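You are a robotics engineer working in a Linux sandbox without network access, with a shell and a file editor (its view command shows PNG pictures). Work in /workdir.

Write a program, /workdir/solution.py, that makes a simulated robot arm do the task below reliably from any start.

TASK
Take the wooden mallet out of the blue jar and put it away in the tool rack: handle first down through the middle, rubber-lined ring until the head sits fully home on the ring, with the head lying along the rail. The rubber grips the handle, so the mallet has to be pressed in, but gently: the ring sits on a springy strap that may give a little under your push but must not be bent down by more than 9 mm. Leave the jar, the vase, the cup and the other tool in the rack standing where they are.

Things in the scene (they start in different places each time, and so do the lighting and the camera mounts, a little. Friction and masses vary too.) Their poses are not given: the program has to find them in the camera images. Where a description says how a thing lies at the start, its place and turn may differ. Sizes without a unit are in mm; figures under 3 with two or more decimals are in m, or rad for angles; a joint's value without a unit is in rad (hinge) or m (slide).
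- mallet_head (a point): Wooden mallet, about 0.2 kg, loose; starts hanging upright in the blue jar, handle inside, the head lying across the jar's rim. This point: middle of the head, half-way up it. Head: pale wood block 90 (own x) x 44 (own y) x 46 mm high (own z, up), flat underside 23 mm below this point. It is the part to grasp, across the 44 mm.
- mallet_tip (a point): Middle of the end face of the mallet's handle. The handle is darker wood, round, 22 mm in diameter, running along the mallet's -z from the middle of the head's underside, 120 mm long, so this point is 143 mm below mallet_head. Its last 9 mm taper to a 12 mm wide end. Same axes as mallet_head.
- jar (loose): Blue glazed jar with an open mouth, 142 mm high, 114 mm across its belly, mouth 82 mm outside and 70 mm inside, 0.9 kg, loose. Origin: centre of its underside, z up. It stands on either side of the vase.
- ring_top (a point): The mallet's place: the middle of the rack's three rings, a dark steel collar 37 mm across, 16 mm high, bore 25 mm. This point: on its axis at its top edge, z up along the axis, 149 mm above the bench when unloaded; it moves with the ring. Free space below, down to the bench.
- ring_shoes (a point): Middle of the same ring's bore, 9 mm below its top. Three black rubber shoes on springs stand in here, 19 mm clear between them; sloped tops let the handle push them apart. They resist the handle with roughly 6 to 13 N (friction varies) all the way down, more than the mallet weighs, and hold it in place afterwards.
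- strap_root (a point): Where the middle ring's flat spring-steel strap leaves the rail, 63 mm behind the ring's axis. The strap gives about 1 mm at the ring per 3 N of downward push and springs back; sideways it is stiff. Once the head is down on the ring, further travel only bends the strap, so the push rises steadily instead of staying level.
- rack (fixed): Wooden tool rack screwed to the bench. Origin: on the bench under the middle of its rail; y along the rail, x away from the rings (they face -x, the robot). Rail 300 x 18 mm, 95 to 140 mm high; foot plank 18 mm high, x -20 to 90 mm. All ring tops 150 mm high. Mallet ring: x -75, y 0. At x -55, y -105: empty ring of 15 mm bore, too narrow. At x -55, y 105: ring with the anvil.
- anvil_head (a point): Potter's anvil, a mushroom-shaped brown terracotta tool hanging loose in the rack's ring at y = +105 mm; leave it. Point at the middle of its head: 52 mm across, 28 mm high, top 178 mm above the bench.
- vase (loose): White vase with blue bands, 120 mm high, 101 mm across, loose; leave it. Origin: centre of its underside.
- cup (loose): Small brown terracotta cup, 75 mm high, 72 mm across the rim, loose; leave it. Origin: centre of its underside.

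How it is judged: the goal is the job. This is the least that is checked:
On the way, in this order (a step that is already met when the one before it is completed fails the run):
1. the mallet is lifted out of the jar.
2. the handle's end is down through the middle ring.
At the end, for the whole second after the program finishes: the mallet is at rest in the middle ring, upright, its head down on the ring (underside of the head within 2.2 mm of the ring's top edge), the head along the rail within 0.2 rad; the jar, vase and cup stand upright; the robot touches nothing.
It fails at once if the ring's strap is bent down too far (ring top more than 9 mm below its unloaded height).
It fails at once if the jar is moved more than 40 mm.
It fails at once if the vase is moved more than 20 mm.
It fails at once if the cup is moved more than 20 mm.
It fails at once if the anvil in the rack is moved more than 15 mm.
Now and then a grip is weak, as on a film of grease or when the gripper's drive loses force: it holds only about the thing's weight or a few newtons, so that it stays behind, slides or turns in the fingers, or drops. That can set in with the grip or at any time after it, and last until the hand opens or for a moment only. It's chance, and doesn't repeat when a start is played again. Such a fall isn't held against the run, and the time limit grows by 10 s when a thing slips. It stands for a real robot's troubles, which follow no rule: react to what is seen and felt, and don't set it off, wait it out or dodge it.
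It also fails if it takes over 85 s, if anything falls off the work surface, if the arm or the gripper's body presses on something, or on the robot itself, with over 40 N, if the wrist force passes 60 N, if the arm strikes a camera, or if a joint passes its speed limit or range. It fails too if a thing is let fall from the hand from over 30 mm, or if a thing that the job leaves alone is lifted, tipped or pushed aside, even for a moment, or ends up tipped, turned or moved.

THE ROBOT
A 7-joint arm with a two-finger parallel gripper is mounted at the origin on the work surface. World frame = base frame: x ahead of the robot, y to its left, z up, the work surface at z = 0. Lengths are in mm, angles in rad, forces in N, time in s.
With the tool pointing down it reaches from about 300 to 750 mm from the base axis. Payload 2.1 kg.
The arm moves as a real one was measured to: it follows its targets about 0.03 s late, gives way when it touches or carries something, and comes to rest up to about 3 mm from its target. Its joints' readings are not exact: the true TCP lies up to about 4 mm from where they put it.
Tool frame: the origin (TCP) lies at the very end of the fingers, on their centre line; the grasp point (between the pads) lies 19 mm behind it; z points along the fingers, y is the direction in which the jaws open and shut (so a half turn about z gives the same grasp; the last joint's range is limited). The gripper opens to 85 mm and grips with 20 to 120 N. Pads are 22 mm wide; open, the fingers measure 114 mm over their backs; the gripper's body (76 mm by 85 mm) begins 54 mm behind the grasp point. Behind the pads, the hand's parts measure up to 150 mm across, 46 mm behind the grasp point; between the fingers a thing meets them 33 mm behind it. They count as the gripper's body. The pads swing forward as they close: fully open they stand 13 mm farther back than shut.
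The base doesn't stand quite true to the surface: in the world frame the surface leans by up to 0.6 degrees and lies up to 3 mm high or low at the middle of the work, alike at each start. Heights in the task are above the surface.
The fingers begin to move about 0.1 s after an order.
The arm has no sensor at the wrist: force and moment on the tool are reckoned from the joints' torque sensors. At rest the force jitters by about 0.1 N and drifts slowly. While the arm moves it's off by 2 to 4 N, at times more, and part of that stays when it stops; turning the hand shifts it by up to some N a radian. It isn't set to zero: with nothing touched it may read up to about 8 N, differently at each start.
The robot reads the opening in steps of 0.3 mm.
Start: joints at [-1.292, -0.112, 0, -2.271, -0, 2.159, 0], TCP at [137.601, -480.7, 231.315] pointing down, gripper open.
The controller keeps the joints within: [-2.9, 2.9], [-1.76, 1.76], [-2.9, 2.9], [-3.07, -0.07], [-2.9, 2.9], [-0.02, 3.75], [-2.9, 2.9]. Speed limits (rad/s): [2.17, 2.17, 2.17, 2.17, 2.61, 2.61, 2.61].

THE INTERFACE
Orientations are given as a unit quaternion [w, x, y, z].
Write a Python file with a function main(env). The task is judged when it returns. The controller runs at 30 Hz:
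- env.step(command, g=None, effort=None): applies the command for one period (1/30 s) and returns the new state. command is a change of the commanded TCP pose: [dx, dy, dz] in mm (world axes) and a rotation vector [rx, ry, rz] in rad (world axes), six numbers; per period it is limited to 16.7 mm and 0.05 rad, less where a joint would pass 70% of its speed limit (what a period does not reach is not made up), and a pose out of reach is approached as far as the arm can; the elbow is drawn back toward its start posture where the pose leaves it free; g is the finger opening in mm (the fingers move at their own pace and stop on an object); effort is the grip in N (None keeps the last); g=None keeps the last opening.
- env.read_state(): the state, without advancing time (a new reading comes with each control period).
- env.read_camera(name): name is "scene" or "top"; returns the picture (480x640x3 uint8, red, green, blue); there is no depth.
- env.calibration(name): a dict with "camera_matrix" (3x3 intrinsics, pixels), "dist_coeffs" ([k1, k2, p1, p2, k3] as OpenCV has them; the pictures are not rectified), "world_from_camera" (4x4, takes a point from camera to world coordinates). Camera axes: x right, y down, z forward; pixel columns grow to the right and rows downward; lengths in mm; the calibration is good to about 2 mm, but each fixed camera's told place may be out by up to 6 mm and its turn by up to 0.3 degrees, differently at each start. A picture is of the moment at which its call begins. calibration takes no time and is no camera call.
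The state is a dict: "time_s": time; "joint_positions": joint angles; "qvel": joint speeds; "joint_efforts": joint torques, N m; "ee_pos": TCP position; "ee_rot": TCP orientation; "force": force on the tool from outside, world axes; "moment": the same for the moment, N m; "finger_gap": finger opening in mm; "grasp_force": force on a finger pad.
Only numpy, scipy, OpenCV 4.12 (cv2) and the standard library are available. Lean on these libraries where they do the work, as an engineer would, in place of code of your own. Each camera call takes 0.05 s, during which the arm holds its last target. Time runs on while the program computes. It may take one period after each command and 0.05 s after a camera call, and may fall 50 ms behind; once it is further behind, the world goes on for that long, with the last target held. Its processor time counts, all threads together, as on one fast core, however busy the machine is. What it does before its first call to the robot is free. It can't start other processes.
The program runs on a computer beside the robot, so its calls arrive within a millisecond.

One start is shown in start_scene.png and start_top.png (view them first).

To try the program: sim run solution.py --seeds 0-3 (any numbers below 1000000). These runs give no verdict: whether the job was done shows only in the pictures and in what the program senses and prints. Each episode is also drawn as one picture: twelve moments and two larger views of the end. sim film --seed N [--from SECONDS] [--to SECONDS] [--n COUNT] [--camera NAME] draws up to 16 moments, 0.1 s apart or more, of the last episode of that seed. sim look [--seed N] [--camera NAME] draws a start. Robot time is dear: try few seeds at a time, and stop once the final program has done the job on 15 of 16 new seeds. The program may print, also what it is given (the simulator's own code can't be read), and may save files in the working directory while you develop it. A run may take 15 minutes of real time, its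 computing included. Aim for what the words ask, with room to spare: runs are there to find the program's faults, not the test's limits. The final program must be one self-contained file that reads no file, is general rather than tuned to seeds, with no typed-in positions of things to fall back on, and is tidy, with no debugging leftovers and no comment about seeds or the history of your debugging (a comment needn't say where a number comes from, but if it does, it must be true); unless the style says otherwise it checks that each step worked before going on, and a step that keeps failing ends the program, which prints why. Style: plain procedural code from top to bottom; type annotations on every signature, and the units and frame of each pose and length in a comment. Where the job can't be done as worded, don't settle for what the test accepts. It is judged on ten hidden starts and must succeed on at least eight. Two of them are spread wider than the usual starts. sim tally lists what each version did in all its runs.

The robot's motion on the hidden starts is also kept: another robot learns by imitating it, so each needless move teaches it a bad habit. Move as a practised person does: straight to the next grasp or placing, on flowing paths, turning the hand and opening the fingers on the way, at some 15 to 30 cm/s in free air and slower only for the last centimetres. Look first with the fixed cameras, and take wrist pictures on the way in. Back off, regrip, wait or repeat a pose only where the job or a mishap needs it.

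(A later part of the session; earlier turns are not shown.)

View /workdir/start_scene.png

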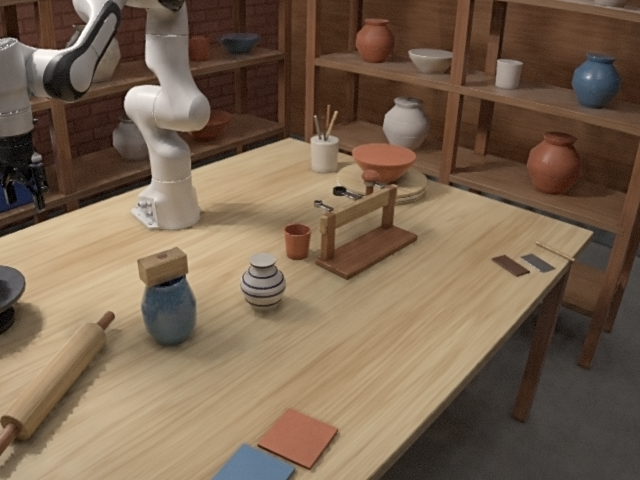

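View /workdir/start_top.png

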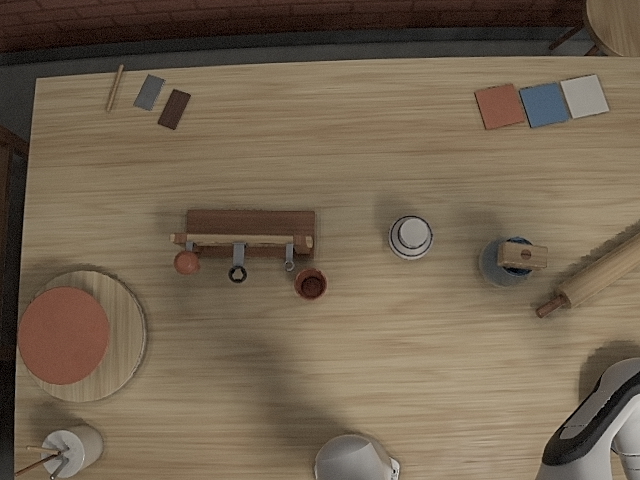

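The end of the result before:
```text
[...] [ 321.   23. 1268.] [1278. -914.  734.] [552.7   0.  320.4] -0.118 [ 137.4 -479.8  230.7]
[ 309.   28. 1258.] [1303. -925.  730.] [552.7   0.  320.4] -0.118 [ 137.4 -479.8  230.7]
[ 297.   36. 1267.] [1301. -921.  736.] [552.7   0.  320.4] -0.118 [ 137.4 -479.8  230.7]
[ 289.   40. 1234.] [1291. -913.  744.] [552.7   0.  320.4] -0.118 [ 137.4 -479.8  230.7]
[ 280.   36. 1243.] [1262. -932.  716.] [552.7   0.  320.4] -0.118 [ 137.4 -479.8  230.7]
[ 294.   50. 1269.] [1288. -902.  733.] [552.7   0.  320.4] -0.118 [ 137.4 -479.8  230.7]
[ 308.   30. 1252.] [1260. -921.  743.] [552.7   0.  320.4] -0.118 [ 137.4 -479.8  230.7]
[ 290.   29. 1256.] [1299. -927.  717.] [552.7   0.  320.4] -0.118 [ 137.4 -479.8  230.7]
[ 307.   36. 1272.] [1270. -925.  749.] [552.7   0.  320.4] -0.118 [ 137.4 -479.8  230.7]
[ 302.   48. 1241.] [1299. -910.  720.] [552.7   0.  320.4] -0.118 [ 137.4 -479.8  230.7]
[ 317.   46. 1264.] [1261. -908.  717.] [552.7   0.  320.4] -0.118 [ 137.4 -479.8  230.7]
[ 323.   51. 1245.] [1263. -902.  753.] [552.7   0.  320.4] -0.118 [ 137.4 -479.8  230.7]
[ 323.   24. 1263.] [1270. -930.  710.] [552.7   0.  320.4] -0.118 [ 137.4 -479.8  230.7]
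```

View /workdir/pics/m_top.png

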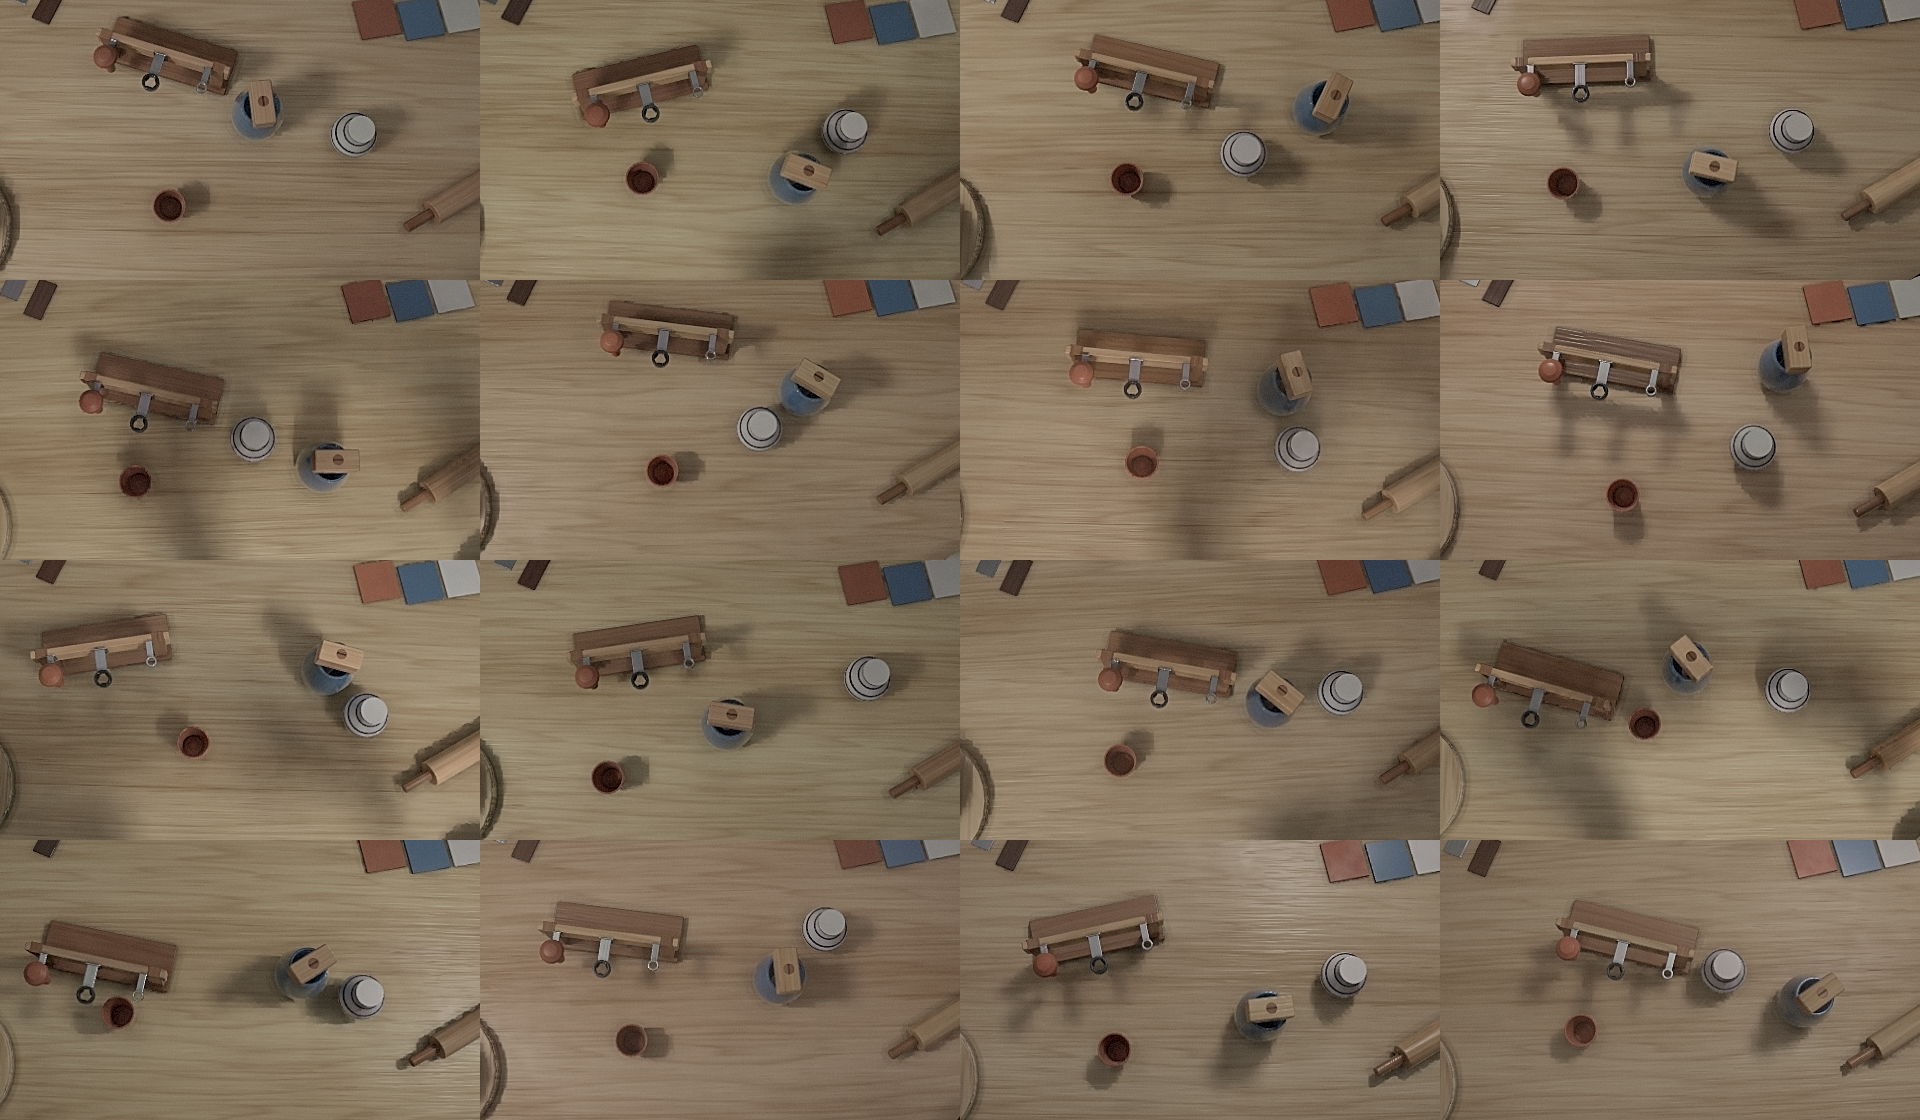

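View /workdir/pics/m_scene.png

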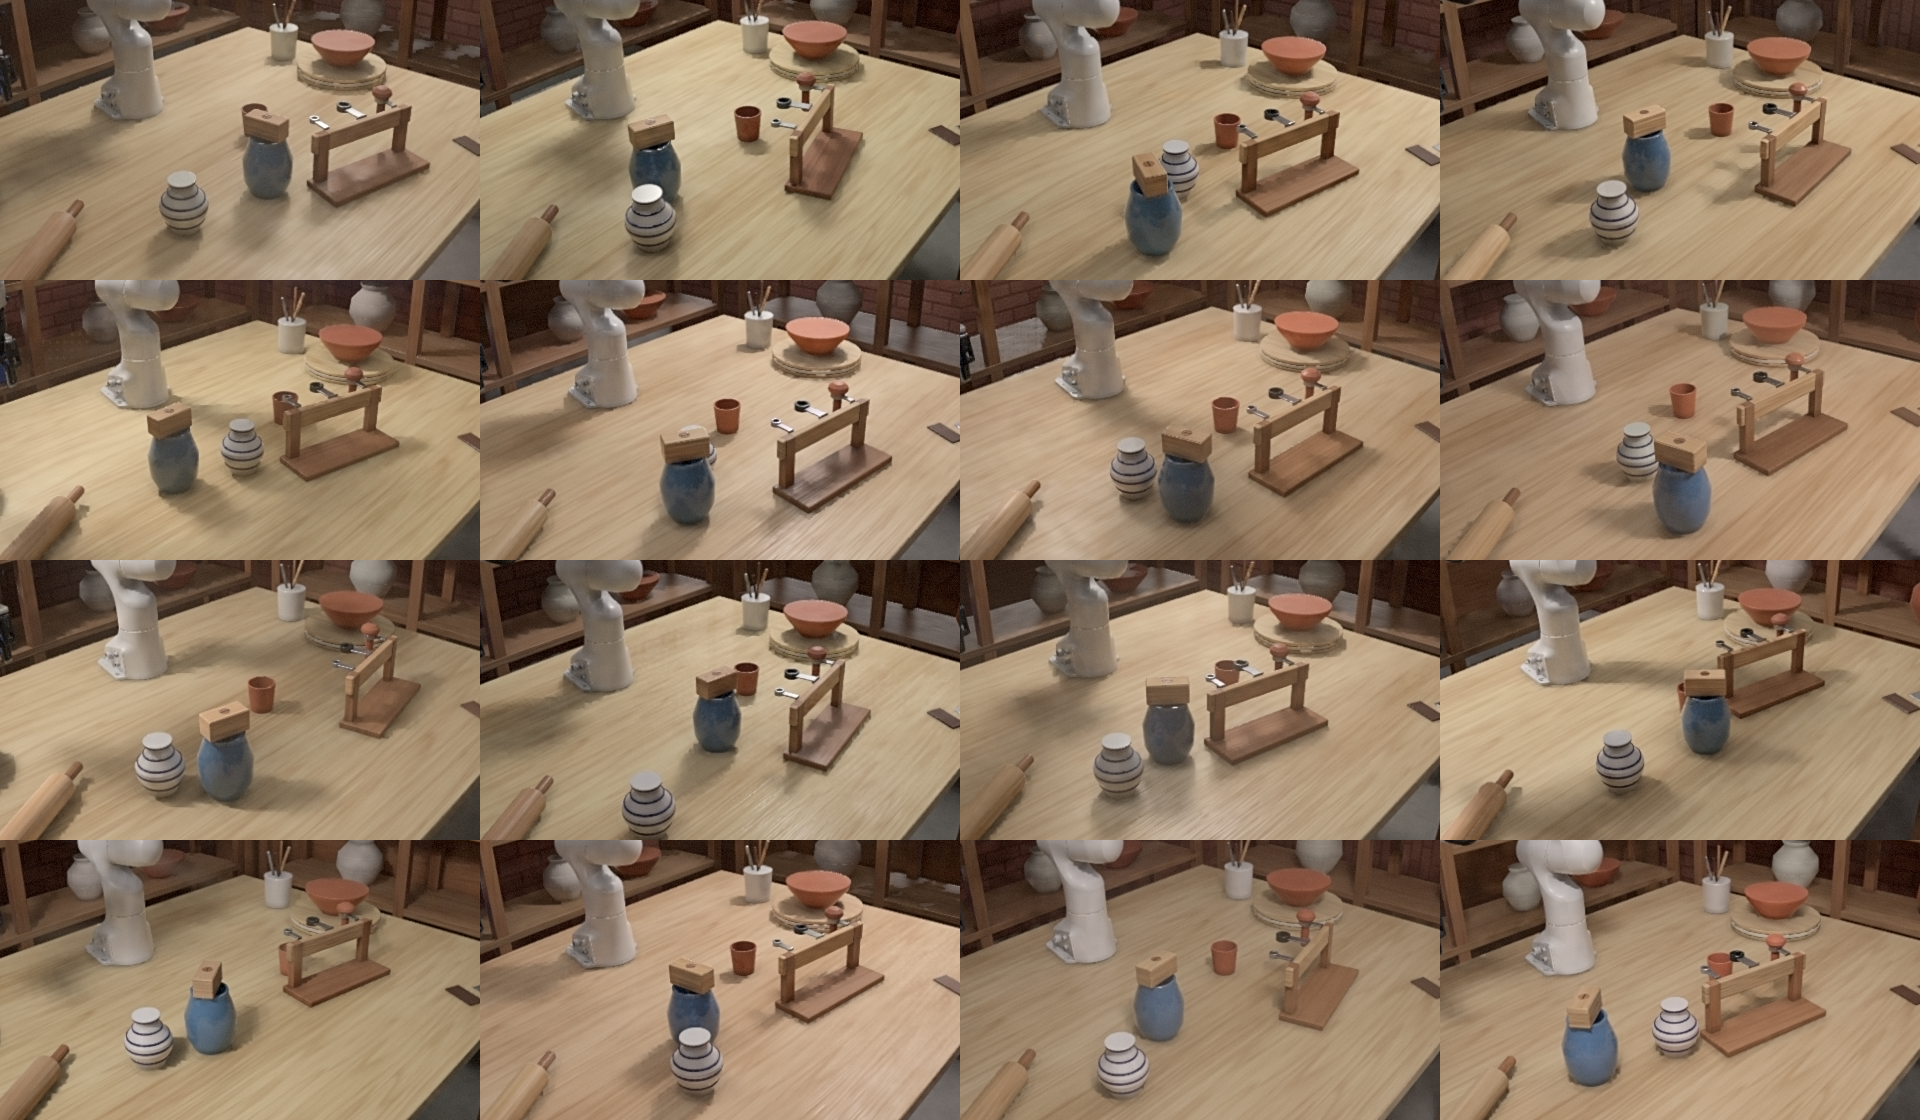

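```bash
cd /workdir; cat > z.py <<'E'
import pickle,cv2,numpy as np
def L(i): return pickle.load(open(f'data/s{i}.pkl','rb'))
def crop(d,c,x,y,w,h,k): return cv2.resize(d[c][0][y:y+h,x:x+w,::-1],None,fx=k,fy=k,interpolation=cv2.INTER_CUBIC)
a=np.hstack([crop(L(0),'top',205,105,220,140,4),crop(L(0),'scene',265,180,220,140,4)])
b=np.hstack([crop(L(10),'top',250,150,220,140,4),crop(L(10),'scene',210,180,220,140,4)])
cv2.imwrite('pics/z.png',np.vstack([a,b]))
E
python3 z.py
```

View /workdir/pics/z.png

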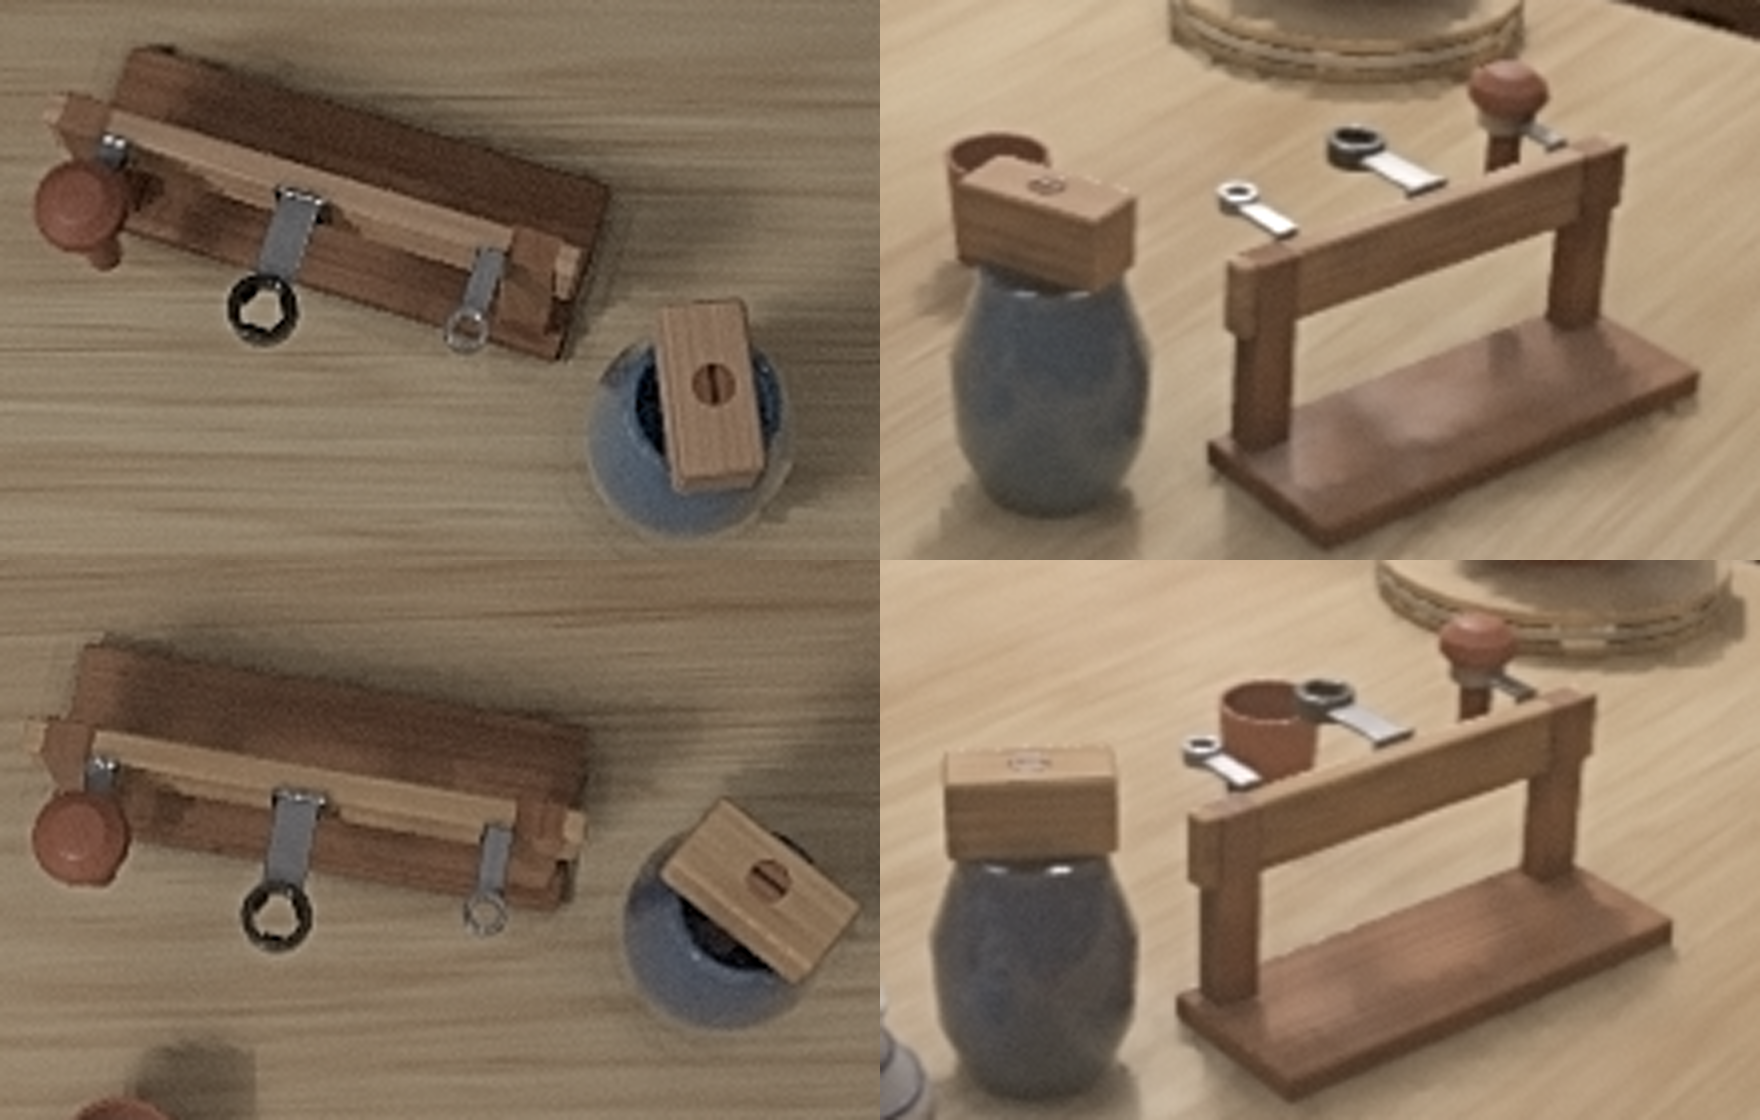

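```bash
cd /workdir; cat > v0.py <<'E'
import pickle,cv2,numpy as np
def L(i): return pickle.load(open(f'data/s{i}.pkl','rb'))
def cam(d,c):
    k=d['cal_'+c]; im=cv2.undistort(np.mean(d[c],0).astype(np.float32),k['camera_matrix'],k['dist_coeffs'])
    return im,k['camera_matrix']@np.linalg.inv(k['world_from_camera'])[:3]
def plan(im,P,z,x0,y0,w,h,s,yaw=0):
    c,n=np.cos(yaw),np.sin(yaw)
    A=np.array([[c,-n,x0],[n,c,y0],[0,0,z],[0,0,1]])@np.array([[0,-s,h*s/2],[-s,0,w*s/2],[0,0,1]])
    return cv2.warpPerspective(im,P@A,(w,h),flags=cv2.INTER_CUBIC|cv2.WARP_INVERSE_MAP),A
if __name__=='__main__':
  acc={18:[],140:[],170:[]}
  for i in range(24):
    im,P=cam(L(i),'top')
    p,A=plan(im,P,145,550,0,500,300,2)
    g=np.log(p[...,0].clip(0)+20)
    r=np.hypot(*np.mgrid[-13:14,-13:14])*2
    t=-((r>10)&(r<18.5)).astype(np.float32)
    m=cv2.matchTemplate(g,t,cv2.TM_CCOEFF_NORMED)
    _,v,_,l=cv2.minMaxLoc(m); cv2.circle(m,l,8,0,-1)
    X=A@[l[0]+13,l[1]+13,1]
    best=[]
    for yaw in np.arange(-.5,.5,.005):
        q,_=plan(im,P,18,X[0]+110*np.cos(yaw),X[1]+110*np.sin(yaw),120,80,2,yaw)
        best.append(((np.diff(q[...,1].mean(1))**2).sum(),yaw))
    yaw=max(best)[1]
    print(i,round(v,2),round(m.max(),2),X[:2],round(yaw,3))
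    for z in acc: acc[z].append(plan(im,P,z,X[0]+75*np.cos(yaw),X[1]+75*np.sin(yaw),800,480,.5,yaw)[0])
  o=[]
  for z in acc:
    a=(np.mean(acc[z],0)*1.6).clip(0,255).astype(np.uint8)[...,::-1].copy()
    for k in range(0,800,20): 
        for j in range(0,480,20): cv2.circle(a,(k,j),2 if (k%100==0 and (j-240)%100==0) else 0,(0,255,0),-1)
    o.append(a)
  cv2.imwrite('pics/z.png',np.vstack(o))
E
python3 v0.py
```

View /workdir/pics/z.png

```text
0 0.77 0.49 [612. 148.] -0.295
1 0.77 0.5 [548.  96.] 0.265
2 0.77 0.44 [566. 120.] -0.25
3 0.58 0.43 [568. 164.] 0.045
4 0.8 0.48 [502. 160.] -0.255
5 0.75 0.51 [618.  76.] -0.135
6 0.8 0.48 [568.  92.] -0.07
7 0.62 0.47 [554. 146.] -0.165
8 0.81 0.42 [534. 252.] 0.17
9 0.72 0.46 [548. 140.] 0.165
10 0.78 0.54 [496.  72.] -0.215
11 0.84 0.48 [430. 286.] -0.28
12 0.83 0.51 [446. 288.] -0.195
13 0.73 0.54 [514. 218.] -0.145
14 0.62 0.46 [536. 190.] 0.22
15 0.7 0.49 [526.  94.] -0.27
16 0.8 0.45 [506. 166.] -0.095
17 0.78 0.46 [564. 118.] -0.085
18 0.82 0.49 [514. 284.] -0.25
19 0.81 0.5 [546. 238.] -0.265
20 0.77 0.46 [442. 112.] 0.015
21 0.64 0.44 [576. 186.] -0.245
22 0.64 0.48 [522.  38.] 0.09
23 0.75 0.46 [480. 178.] -0.235
```

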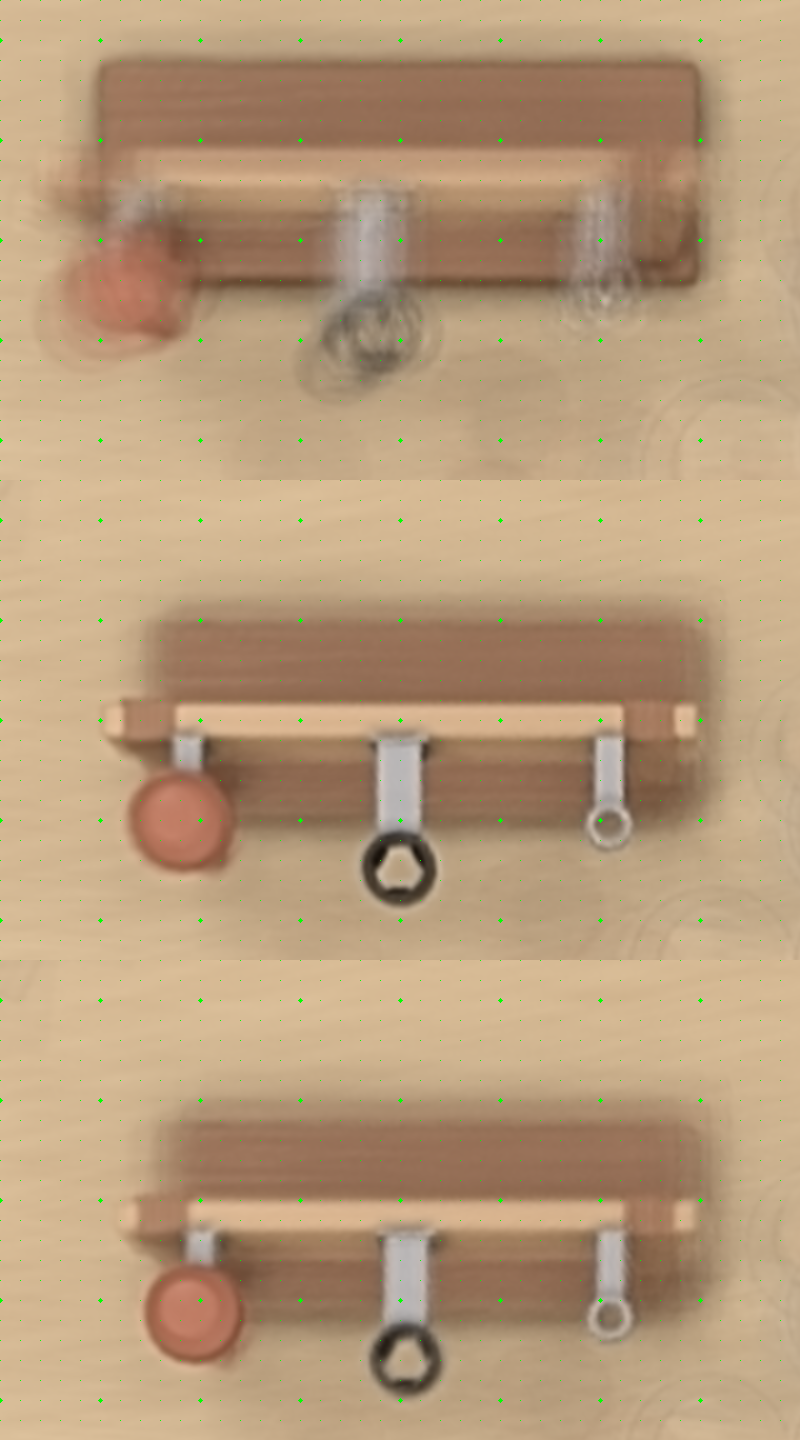

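```bash
cd /workdir; cat > vis.py <<'E'
from typing import Any, Callable, NamedTuple

import cv2
import numpy as np
from scipy.optimize import least_squares, minimize
from scipy.spatial.transform import Rotation

Array = np.ndarray
Model = Callable[[Array], Array]  # eye point -> visible edge samples, both in the thing's frame

# Sizes, mm. Mallet frame: origin in the middle of the head, x along it, z away from the handle.
HEAD_HALF = np.array([45.0, 22.0, 23.0])
HANDLE_RADIUS = 11.0
TIP = np.array([0.0, 0.0, -143.0])  # mallet frame
HEAD_TOP = np.array([0.0, 0.0, 23.0])  # mallet frame
JAR_HEIGHT = 142.0  # above the bench
RING_HEIGHT = 149.0  # above the bench. Ring frame: origin at the ring's top, axes of the rack.
UP = np.array([0.0, 0.0, 1.0])


class Shot(NamedTuple):
    """A camera's picture with its calibration."""
    image: Array
    calibration: dict


class View(NamedTuple):
    """An undistorted, enlarged part of a picture, reduced to its edges."""
    edges: Array  # per pixel: strength * (cos, sin) of twice the edge normal's angle
    projection: Array  # 3x4, world mm -> pixels of `edges`
    eye: Array  # camera position, world, mm


# ---------------------------------------------------------------- geometry

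def make_pose(position: Array, yaw: float) -> Array:
    """Upright pose at `position` (world, mm), turned by `yaw` (rad) about z."""
    pose = np.eye(4)
    pose[:3, :3] = Rotation.from_rotvec(yaw * UP).as_matrix()
    pose[:3, 3] = position
    return pose


def yaw_of(pose: Array) -> float:
    """Heading (rad) of the pose's x axis."""
    return float(np.arctan2(pose[1, 0], pose[0, 0]))


def transform(pose: Array, point: Array) -> Array:
    """A point (mm) taken from the pose's own frame to its parent frame."""
    return pose[:3, :3] @ point + pose[:3, 3]


def moved(pose: Array, changes: Array) -> Array:
    """One pose per row of `changes`: shift (mm) and rotation vector (rad), world axes."""
    poses = np.tile(pose, (len(changes), 1, 1))
    poses[:, :3, :3] = Rotation.from_rotvec(changes[:, 3:]).as_matrix() @ pose[:3, :3]
    poses[:, :3, 3] += changes[:, :3]
    return poses


def projection_of(calibration: dict) -> Array:
    """3x4 matrix from world mm to undistorted pixels."""
    return calibration["camera_matrix"] @ np.linalg.inv(calibration["world_from_camera"])[:3]


def project(projection: Array, points: Array) -> Array:
    """Pixels of points (..., 3; world, mm)."""
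    pixels = cv2.perspectiveTransform(points.reshape(1, -1, 3), projection)
    return pixels.reshape(*points.shape[:-1], 2)


# ---------------------------------------------------------------- edge models
# An edge sample is a row [point (mm), unit tangent] in the frame of its thing.

def line(start: Any, end: Any, spacing: float) -> Array:
    """Samples `spacing` mm apart on a straight edge."""
    start, span = np.asarray(start, float), np.subtract(end, start)
    length = np.linalg.norm(span)
    count = max(1, round(length / spacing))
    points = start + np.outer((np.arange(count) + 0.5) / count, span)
    return np.hstack([points, np.tile(span / length, (count, 1))])


def arc(centre: Any, radius: float, count: int, middle: float = 0.0,
        sweep: float = 2 * np.pi) -> Array:
    """Samples on a level circle, `sweep` rad of it around the heading `middle`."""
    angle = middle + sweep * ((np.arange(count) + 0.5) / count - 0.5)
    outward = np.column_stack([np.cos(angle), np.sin(angle), np.zeros(count)])
    return np.hstack([centre + radius * outward, np.cross(UP, outward)])


def box(centre: Any, half: Any, eye: Array, spacing: float) -> Array:
    """Samples on the edges of a box that border a face turned to the eye."""
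    samples, toward, axes = [], eye - centre, np.diag(half)
    for i, j, k in ((0, 1, 2), (1, 2, 0), (2, 0, 1)):
        for a, b in ((-1, -1), (-1, 1), (1, -1), (1, 1)):
            if a * toward[j] > half[j] or b * toward[k] > half[k]:
                middle = centre + a * axes[j] + b * axes[k]
                samples.append(line(middle - axes[i], middle + axes[i], spacing))
    return np.vstack(samples)


def head_model(eye: Array) -> Array:
    """The mallet's head, with the handle's end showing in its top. Mallet frame."""
    return np.vstack([box(np.zeros(3), HEAD_HALF, eye, 6), arc(HEAD_TOP, HANDLE_RADIUS, 16)])


def handle_model(eye: Array) -> Array:
    """Outline of the handle and its tapered end. Mallet frame."""
    side = np.cross(UP, eye) / np.hypot(eye[0], eye[1])
    samples = [arc(TIP, 6, 8, np.arctan2(eye[1], eye[0]), 2.0)]
    for out in (side, -side):
        shoulder = TIP + 9 * UP + HANDLE_RADIUS * out
        samples += [line(shoulder + 100 * UP, shoulder, 4), line(shoulder, TIP + 6 * out, 2)]
    return np.vstack(samples)


def ring_model(eye: Array) -> Array:
    """The middle ring's collar and strap. Ring frame."""
    heading = np.arctan2(eye[1], eye[0])
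    side = 18.5 * np.cross(UP, eye) / np.hypot(eye[0], eye[1])
    samples = [arc((0, 0, 0), 18.5, 16, heading + np.pi, np.pi),
               arc((0, 0, -16), 18.5, 16, heading, np.pi)]
    if eye[2] < np.hypot(eye[0], eye[1]):
        samples += [line(out, out - 16 * UP, 3) for out in (side, -side)]
    samples += [line((22, y, -8), (60, y, -8), 6) for y in (-11, 11)] if STRAP else []
    return np.vstack(samples)
STRAP=False

def rack_model(eye: Array) -> Array:
    """Foot plank, rail, posts, anvil and middle ring. Ring frame."""
    return np.vstack([box((110, 0, -140), (55, 150, 9), eye, 15),
                      box((75, 0, -31.5), (9, 150, 22.5), eye, 15),
                      box((75, 125, -70), (11, 12, 61), eye, 15),
                      box((75, -125, -70), (11, 12, 61), eye, 15),
                      arc((20, 105, 15), 26, 16), ring_model(eye)])


# ---------------------------------------------------------------- vision

def take_shot(env: Any, name: str) -> Shot:
    return Shot(env.read_camera(name), env.calibration(name))


def close_up(shot: Shot, centre: Array, radius: float, zoom: float = 2.0) -> View:
    """The edges seen within `radius` mm of `centre` (world, mm)."""
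    matrix, camera = shot.calibration["camera_matrix"], shot.calibration["world_from_camera"]
    depth = transform(np.linalg.inv(camera), centre)[2]
    half = int(zoom * radius * matrix[0, 0] / depth)
    crop = np.diag([zoom, zoom, 1.0])
    crop[:2, 2] = half - zoom * project(projection_of(shot.calibration), centre)
    maps = cv2.initUndistortRectifyMap(matrix, shot.calibration["dist_coeffs"], None,
                                       crop @ matrix, (2 * half, 2 * half), cv2.CV_32FC1)
    patch = cv2.remap(shot.image, *maps, cv2.INTER_LINEAR, borderMode=cv2.BORDER_REPLICATE)
    patch = cv2.GaussianBlur(np.log(patch + np.float32(30)), (0, 0), 0.5 * zoom)
    gx, gy = (cv2.Sobel(patch, -1, i, 1 - i, scale=zoom / 8) for i in (1, 0))
    mean = np.full((1, 3), 1 / 3)
    tensor = cv2.transform(gx * gx - gy * gy, mean), cv2.transform(2 * gx * gy, mean)
    contrast = np.sqrt(cv2.magnitude(*tensor)) + 1e-6
    edges = cv2.merge(tensor) / (contrast * (contrast + 0.06))[..., None]
    return View(edges, crop @ projection_of(shot.calibration), camera[:3, 3])


def edge_match(view: View, samples: Array, poses: Array) -> Array:
    """For each pose (world), how well the samples lie along edges: 0 for chance, at most 1."""
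    ends = np.vstack([samples[:, :3], samples[:, :3] + samples[:, 3:]])
    points = ends @ poses[:, :3, :3].transpose(0, 2, 1) + poses[:, None, :3, 3]
    pixels, ahead = np.split(project(view.projection, points).astype(np.float32), 2, axis=1)
    u, v = np.moveaxis(ahead - pixels, 2, 0)
    seen = cv2.remap(view.edges, pixels, None, cv2.INTER_LINEAR)
    agreement = seen[..., 0] * (v * v - u * u) - seen[..., 1] * 2 * u * v
    return np.mean(agreement / (u * u + v * v + 1e-3), axis=1)


def fit_pose(view: View, model: Model, pose: Array, steps: Array,
             reach: tuple[int, ...]) -> tuple[Array, float]:
    """The best pose (world, mm) near `pose`, and its edge match.

    Each row of `steps` is one way to move, as in `moved`. A grid of up to `reach` such steps
    to either side is searched, and its best point is polished.
    """
    samples = model(transform(np.linalg.inv(pose), view.eye))
    grid = np.mgrid[tuple(slice(-n, n + 1) for n in reach)].reshape(len(reach), -1).T
    best = grid[np.argmax(edge_match(view, samples, moved(pose, grid @ steps)))]

    def mismatch(amounts: Array) -> float:
        return -float(edge_match(view, samples, moved(pose, amounts[None] @ steps))[0])

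    simplex = best + 0.5 * np.eye(len(best) + 1, len(best))
    result = minimize(mismatch, best, method="Nelder-Mead",
                      options={"initial_simplex": simplex, "xatol": 0.05, "fatol": 1e-3})
    return moved(pose, result.x[None] @ steps)[0], -result.fun


LEVEL_STEPS = np.diag([2, 2, 2, 0.03, 0.03, 0.03])[[0, 1, 5]]


def plan_view(shot: Shot, height: float) -> tuple[Array, Array]:
    """The arm's side of the bench mapped onto the plane z = `height` (mm) at 2 mm a pixel,
    and the 3x3 matrix from its pixels (column, row, 1) to world mm."""
    to_world = np.array([[0, -2, 820], [-2, 0, 600], [0, 0, height], [0, 0, 1]], float)
    image = cv2.undistort(shot.image, shot.calibration["camera_matrix"],
                          shot.calibration["dist_coeffs"])
    plan = cv2.warpPerspective(image, projection_of(shot.calibration) @ to_world, (600, 310),
                               flags=cv2.INTER_LINEAR | cv2.WARP_INVERSE_MAP,
                               borderMode=cv2.BORDER_REPLICATE)
    return np.log(plan + np.float32(20)), to_world[:3]


def annulus_peaks(channel: Array, to_world: Array, inner: float, outer: float,
                  count: int) -> list[Array]:
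    """The places (world, mm) where a plan view is most like a bright annulus (radii in mm)."""
    half = int(0.7 * outer)
    radius = 2 * np.hypot(*np.mgrid[-half:half + 1, -half:half + 1])
    template = ((radius >= inner) & (radius < outer)).astype(np.float32)
    likeness = cv2.matchTemplate(channel, template, cv2.TM_CCOEFF)
    likeness *= np.abs(cv2.matchTemplate(channel, template, cv2.TM_CCOEFF_NORMED))
    places = []
    for _ in range(count):
        peak = cv2.minMaxLoc(likeness)[3]
        cv2.circle(likeness, peak, half, 0, -1)
        places.append(to_world @ (peak[0] + half, peak[1] + half, 1))
    return places


def find_ring(top: Shot) -> tuple[Array,float]:
    """Pose of the ring (world as the top camera has it, mm)."""
    plan, to_world = plan_view(top, RING_HEIGHT - 8)
    fits = []
    for place in annulus_peaks(-plan[..., 0], to_world, 10, 18.5, 5):
        view = close_up(top, place, 260, zoom=1.0)
        fits.append(fit_pose(view, rack_model, make_pose(place + 8 * UP, 0), LEVEL_STEPS, (1, 1, 35)))
    print('  ring',np.round([f[1] for f in fits],2),end='')
    return max(fits,key=lambda f:f[1])


def find_head(top: Shot):
    plan, to_world = plan_view(top, 0.6*JAR_HEIGHT)
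    fits=[]
    for place in annulus_peaks(plan[..., 2]-plan[..., 0], to_world, 25, 57, 2):
        place[2]=JAR_HEIGHT+HEAD_HALF[2]
        view = close_up(top, place, 110)
        f=[fit_pose(view, head_model, make_pose(place, yaw), LEVEL_STEPS*[[1.5],[1.5],[3]], (9, 9, 2)) for yaw in np.arange(7)*np.pi/7]
        fits.append(max(f,key=lambda f:f[1]))
        print('  head',np.sort(np.round([g[1] for g in f],2))[-3:],(fits[-1][0][:2,3]-place[:2]).round(),end='')
    return max(fits,key=lambda f:f[1])
E
cat > t1.py <<'E'
from vis import *
import pickle,time
np.set_printoptions(suppress=True,linewidth=200)
def L(i):
    d=pickle.load(open(f'data/s{i}.pkl','rb')); return [Shot(d[c][0],d['cal_'+c]) for c in('top','scene')]
def draw(shot,pose,model,r,size=240,c=None):
    K=shot.calibration['camera_matrix'];P=projection_of(shot.calibration)
    c=project(P,pose[:3,3].copy() if c is None else c); z=size/2/r
    C=np.diag([z,z,1.]);C[:2,2]=size/2-z*c
    m=cv2.initUndistortRectifyMap(K,shot.calibration['dist_coeffs'],None,C@K,(size,size),cv2.CV_32FC1)
    im=cv2.remap(shot.image,*m,cv2.INTER_CUBIC)[...,::-1].copy()
    s=model(transform(np.linalg.inv(pose),shot.calibration['world_from_camera'][:3,3]))
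    for p in project(C@P,s[:,:3]@pose[:3,:3].T+pose[:3,3]): cv2.circle(im,tuple(int(round(x)) for x in p),0,(0,255,0),-1)
    return im
if __name__=='__main__':
  o=[]
  for i in range(24):
    top,sc=L(i); t=time.process_time(); print(i,end='')
    r,s=find_ring(top); h,s2=find_head(top)
    r1,a=fit_pose(close_up(top,r[:3,3],50),ring_model,r,LEVEL_STEPS[:2],(1,1))
    v=close_up(sc,transform(r,np.array([70,0,-70])),230)
    rs,b=fit_pose(v,rack_model,r,LEVEL_STEPS[:2]*1.5,(14,14))
    rs1,c=fit_pose(v,ring_model,rs,LEVEL_STEPS[:2],(2,2))
    g=h.copy(); g[:3,3]+=rs1[:3,3]-r1[:3,3]
    hs,d=fit_pose(close_up(sc,g[:3,3],100),head_model,g,LEVEL_STEPS,(6,6,0))
    print('\n    ',np.round([a,b,c,d],2),(r1-r)[:2,3].round(1),(rs1-rs)[:2,3].round(1),(rs1-r1)[:2,3].round(1),(hs-g)[:2,3].round(1),round(yaw_of(hs)-yaw_of(h),3),h[:2,3].round(),round(time.process_time()-t,2))
    o.append(np.hstack([draw(top,r1,ring_model,20,160),draw(sc,rs1,ring_model,20,160),draw(top,h,head_model,35,160),draw(sc,hs,head_model,35,160)]))
  cv2.imwrite('pics/z.png',np.vstack([np.hstack(o[i:i+3]) for i in range(0,24,3)]))
E
OMP_NUM_THREADS=1 OPENBLAS_NUM_THREADS=1 python3 t1.py
```

View /workdir/pics/z.png

```text
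0  ring [0.39 0.16 0.05 0.08 0.06]  head [0.47 0.47 0.49] [5. 4.]  head [0.22 0.23 0.26] [-23.  19.]
     [0.77 0.46 0.48 0.49] [0.1 0.3] [-0.5  0.2] [-5.8 10. ] [-0.4 -6.6] 0.048 [565. -80.] 0.34
1  ring [0.36 0.08 0.12 0.08 0.1 ]  head [0.22 0.22 0.23] [-26.  27.]  head [0.23 0.39 0.39] [-6. -4.]
     [0.73 0.47 0.69 0.4 ] [0.7 0.8] [ 0.2 -0.8] [ 11.5 -13.4] [ 7.8 -5.2] 0.015 [ 430. -212.] 0.3
2  ring [0.41 0.05 0.1  0.14 0.07]  head [0.22 0.23 0.48] [ 2. -1.]  head [0.2  0.2  0.23] [-18.   9.]
     [0.78 0.54 0.67 0.43] [ 0.4 -0.3] [-1.7  2.2] [-9.9  6.1] [ 7.2 -7.4] -0.001 [ 566. -277.] 0.29
3  ring [0.37 0.11 0.11 0.11 0.09]  head [0.21 0.21 0.24] [-22.  23.]  head [0.35 0.51 0.53] [-6. -3.]
     [0.53 0.44 0.64 0.43] [-0.1 -0.5] [ 1.1 -1.2] [ 5.9 -9.9] [6.  1.9] 0.023 [ 416. -109.] 0.3
4  ring [0.34 0.11 0.12 0.12 0.08]  head [0.25 0.48 0.48] [-4. -7.]  head [0.22 0.22 0.26] [-28.  -3.]
     [0.75 0.46 0.6  0.45] [ 0.3 -0.2] [-1.6  2.2] [-1.6  3.2] [ 4.8 -8.1] 0.006 [ 410. -233.] 0.3
5  ring [0.39 0.14 0.1  0.11 0.14]  head [0.26 0.47 0.47] [-2. -3.]  head [0.22 0.22 0.23] [-15.  22.]
     [0.73 0.49 0.57 0.44] [0.4 0.4] [ 0.8 -1.2] [ 3. -6.] [ 1.3 -1.3] 0.026 [ 566. -245.] 0.3
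6  ring [0.33 0.12 0.08 0.08 0.09]  head [0.19 0.19 0.24] [-5. 28.]  head [0.25 0.38 0.38] [12. -1.]
     [0.74 0.5  0.68 0.37] [0.5 0.2] [-0.6  2.5] [-4.3 -0.3] [ 2.9 -3.1] 0.017 [ 600. -235.] 0.32
7  ring [0.36 0.11 0.05 0.11 0.14]  head [0.32 0.47 0.47] [10. -4.]  head [0.21 0.21 0.25] [-25.  16.]
     [0.59 0.42 0.65 0.37] [-1.2 -1. ] [-2.2  4.5] [-2.7  8.5] [-0.7 -3.8] -0.006 [ 648. -256.] 0.31
8  ring [0.36 0.09 0.16 0.08 0.06]  head [0.21 0.23 0.26] [-14.  28.]  head [0.29 0.46 0.5 ] [ 2. -6.]
     [0.76 0.44 0.43 0.44] [-0.5  0.6] [1.1 0.4] [ 15.2 -11.6] [1.7 2.7] 0.044 [ 586. -240.] 0.31
9  ring [0.39 0.12 0.09 0.08 0.1 ]  head [0.2  0.22 0.24] [-25.  26.]  head [0.25 0.37 0.44] [-5. -6.]
     [0.76 0.51 0.68 0.42] [ 0.1 -0. ] [-1.  0.] [-10.8   1.8] [ 3.7 -3. ] 0.076 [473. -46.] 0.3
10  ring [0.34 0.06 0.08 0.11 0.12]  head [0.21 0.23 0.23] [-15.  27.]  head [0.22 0.22 0.24] [ 14. -19.]
     [0.76 0.43 0.31 0.09] [ 0.8 -0.1] [-0.5  1.3] [7.4 6. ] [ 11.3 -12.6] -0.007 [ 470. -145.] 0.3
11  ring [0.33 0.07 0.11 0.13 0.09]  head [0.21 0.26 0.26] [-19.  20.]  head [0.28 0.47 0.47] [-0.  5.]
     [0.73 0.45 0.58 0.56] [-0.7 -0.3] [-0.1  0.2] [  4.3 -10.6] [ 3.8 -2.6] -0.022 [552. -45.] 0.31
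12  ring [0.37 0.14 0.13 0.12 0.1 ]  head [0.45 0.47 0.47] [-0. -7.]  head [0.22 0.24 0.24] [-22.  17.]
     [0.77 0.42 0.57 0.41] [0.2 0.2] [ 1.8 -1.3] [ 14.2 -24.4] [2.4 2.9] -0.026 [ 508. -165.] 0.31
13  ring [0.35 0.05 0.12 0.11 0.1 ]  head [0.22 0.24 0.24] [-29.  18.]  head [0.42 0.42 0.42] [5. 1.]
     [0.6  0.44 0.34 0.42] [-0.2 -0.1] [1.2 0.6] [  0.7 -15. ] [2.4 1.8] -0.167 [ 499. -159.] 0.31
14  ring [0.35 0.1  0.08 0.13 0.11]  head [0.21 0.22 0.23] [-26.  26.]  head [0.24 0.48 0.48] [-3. -7.]
     [0.5  0.38 0.65 0.32] [-0.5  0.5] [-2.8  2.6] [-8.5  4.4] [ 4.6 -7.4] 0.028 [ 447. -151.] 0.3
15  ring [0.33 0.15 0.11 0.11 0.08]  head [0.2  0.34 0.42] [ 5. -2.]  head [0.23 0.23 0.23] [-20.   6.]
     [0.58 0.45 0.61 0.37] [-0.6 -0.7] [-0.8  2. ] [ 3.8 -1.9] [ 3.  -4.4] 0.014 [ 465. -316.] 0.31
16  ring [0.4  0.11 0.17 0.13 0.06]  head [0.2  0.23 0.24] [-23.  12.]  head [0.26 0.32 0.45] [  5. -11.]
     [0.76 0.49 0.65 0.36] [0.3 0.4] [-0.5  0. ] [9.1 4.3] [ 8.3 -3.3] -0.022 [ 593. -313.] 0.32
17  ring [0.39 0.13 0.07 0.09 0.12]  head [0.22 0.53 0.53] [-1. -6.]  head [0.21 0.21 0.22] [-27.  19.]
     [0.76 0.47 0.58 0.42] [0.3 0.3] [ 0.9 -2. ] [ 13.2 -10.7] [1.5 0.4] 0.012 [ 485. -144.] 0.31
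18  ring [0.4  0.13 0.06 0.06 0.08]  head [0.19 0.2  0.22] [-21.  24.]  head [0.18 0.46 0.46] [10.  3.]
     [0.72 0.47 0.45 0.36] [ 0.3 -0. ] [-0.6  1.2] [ 7.  -0.6] [ 5.  -7.6] -0.01 [516. -95.] 0.31
19  ring [0.34 0.15 0.1  0.12 0.11]  head [0.2  0.4  0.46] [8. 2.]  head [0.22 0.25 0.26] [-7. 18.]
     [0.75 0.5  0.53 0.36] [-0.1 -0.6] [-1.7  3.7] [-14.5   2.1] [  6.  -12.6] -0.006 [ 508. -400.] 0.3
20  ring [0.35 0.07 0.13 0.11 0.11]  head [0.22 0.23 0.23] [-21.   0.]  head [0.27 0.27 0.43] [-4. -5.]
     [0.72 0.43 0.54 0.4 ] [0.3 0.2] [ 0.5 -0. ] [10.2 -6.8] [2.7 2.2] -0.043 [ 508. -197.] 0.3
21  ring [0.3  0.11 0.1  0.08 0.06]  head [0.18 0.5  0.5 ] [-6. -5.]  head [0.21 0.22 0.23] [ -3. -13.]
     [0.51 0.48 0.67 0.38] [0.2 0.5] [-2.4  3.4] [-13.6  -0.4] [ 8.8 -6.8] 0.056 [ 486. -267.] 0.31
22  ring [0.36 0.11 0.11 0.12 0.06]  head [0.22 0.23 0.26] [-27.  21.]  head [0.25 0.5  0.5 ] [-4. -7.]
     [0.6  0.39 0.64 0.42] [-0.3 -0.2] [-0.6  0.8] [2.5 0.5] [ 2.4 -1.1] 0.041 [ 476. -117.] 0.31
23  ring [0.4  0.13 0.13 0.12 0.1 ]  head [0.22 0.25 0.25] [-28.  21.]  head [0.22 0.48 0.49] [-1. -5.]
     [0.73 0.42 0.61 0.36] [ 0.1 -0.1] [-0.8  1. ] [3.7 2.8] [ 6.9 -5.2] 0.059 [ 411. -121.] 0.29
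```

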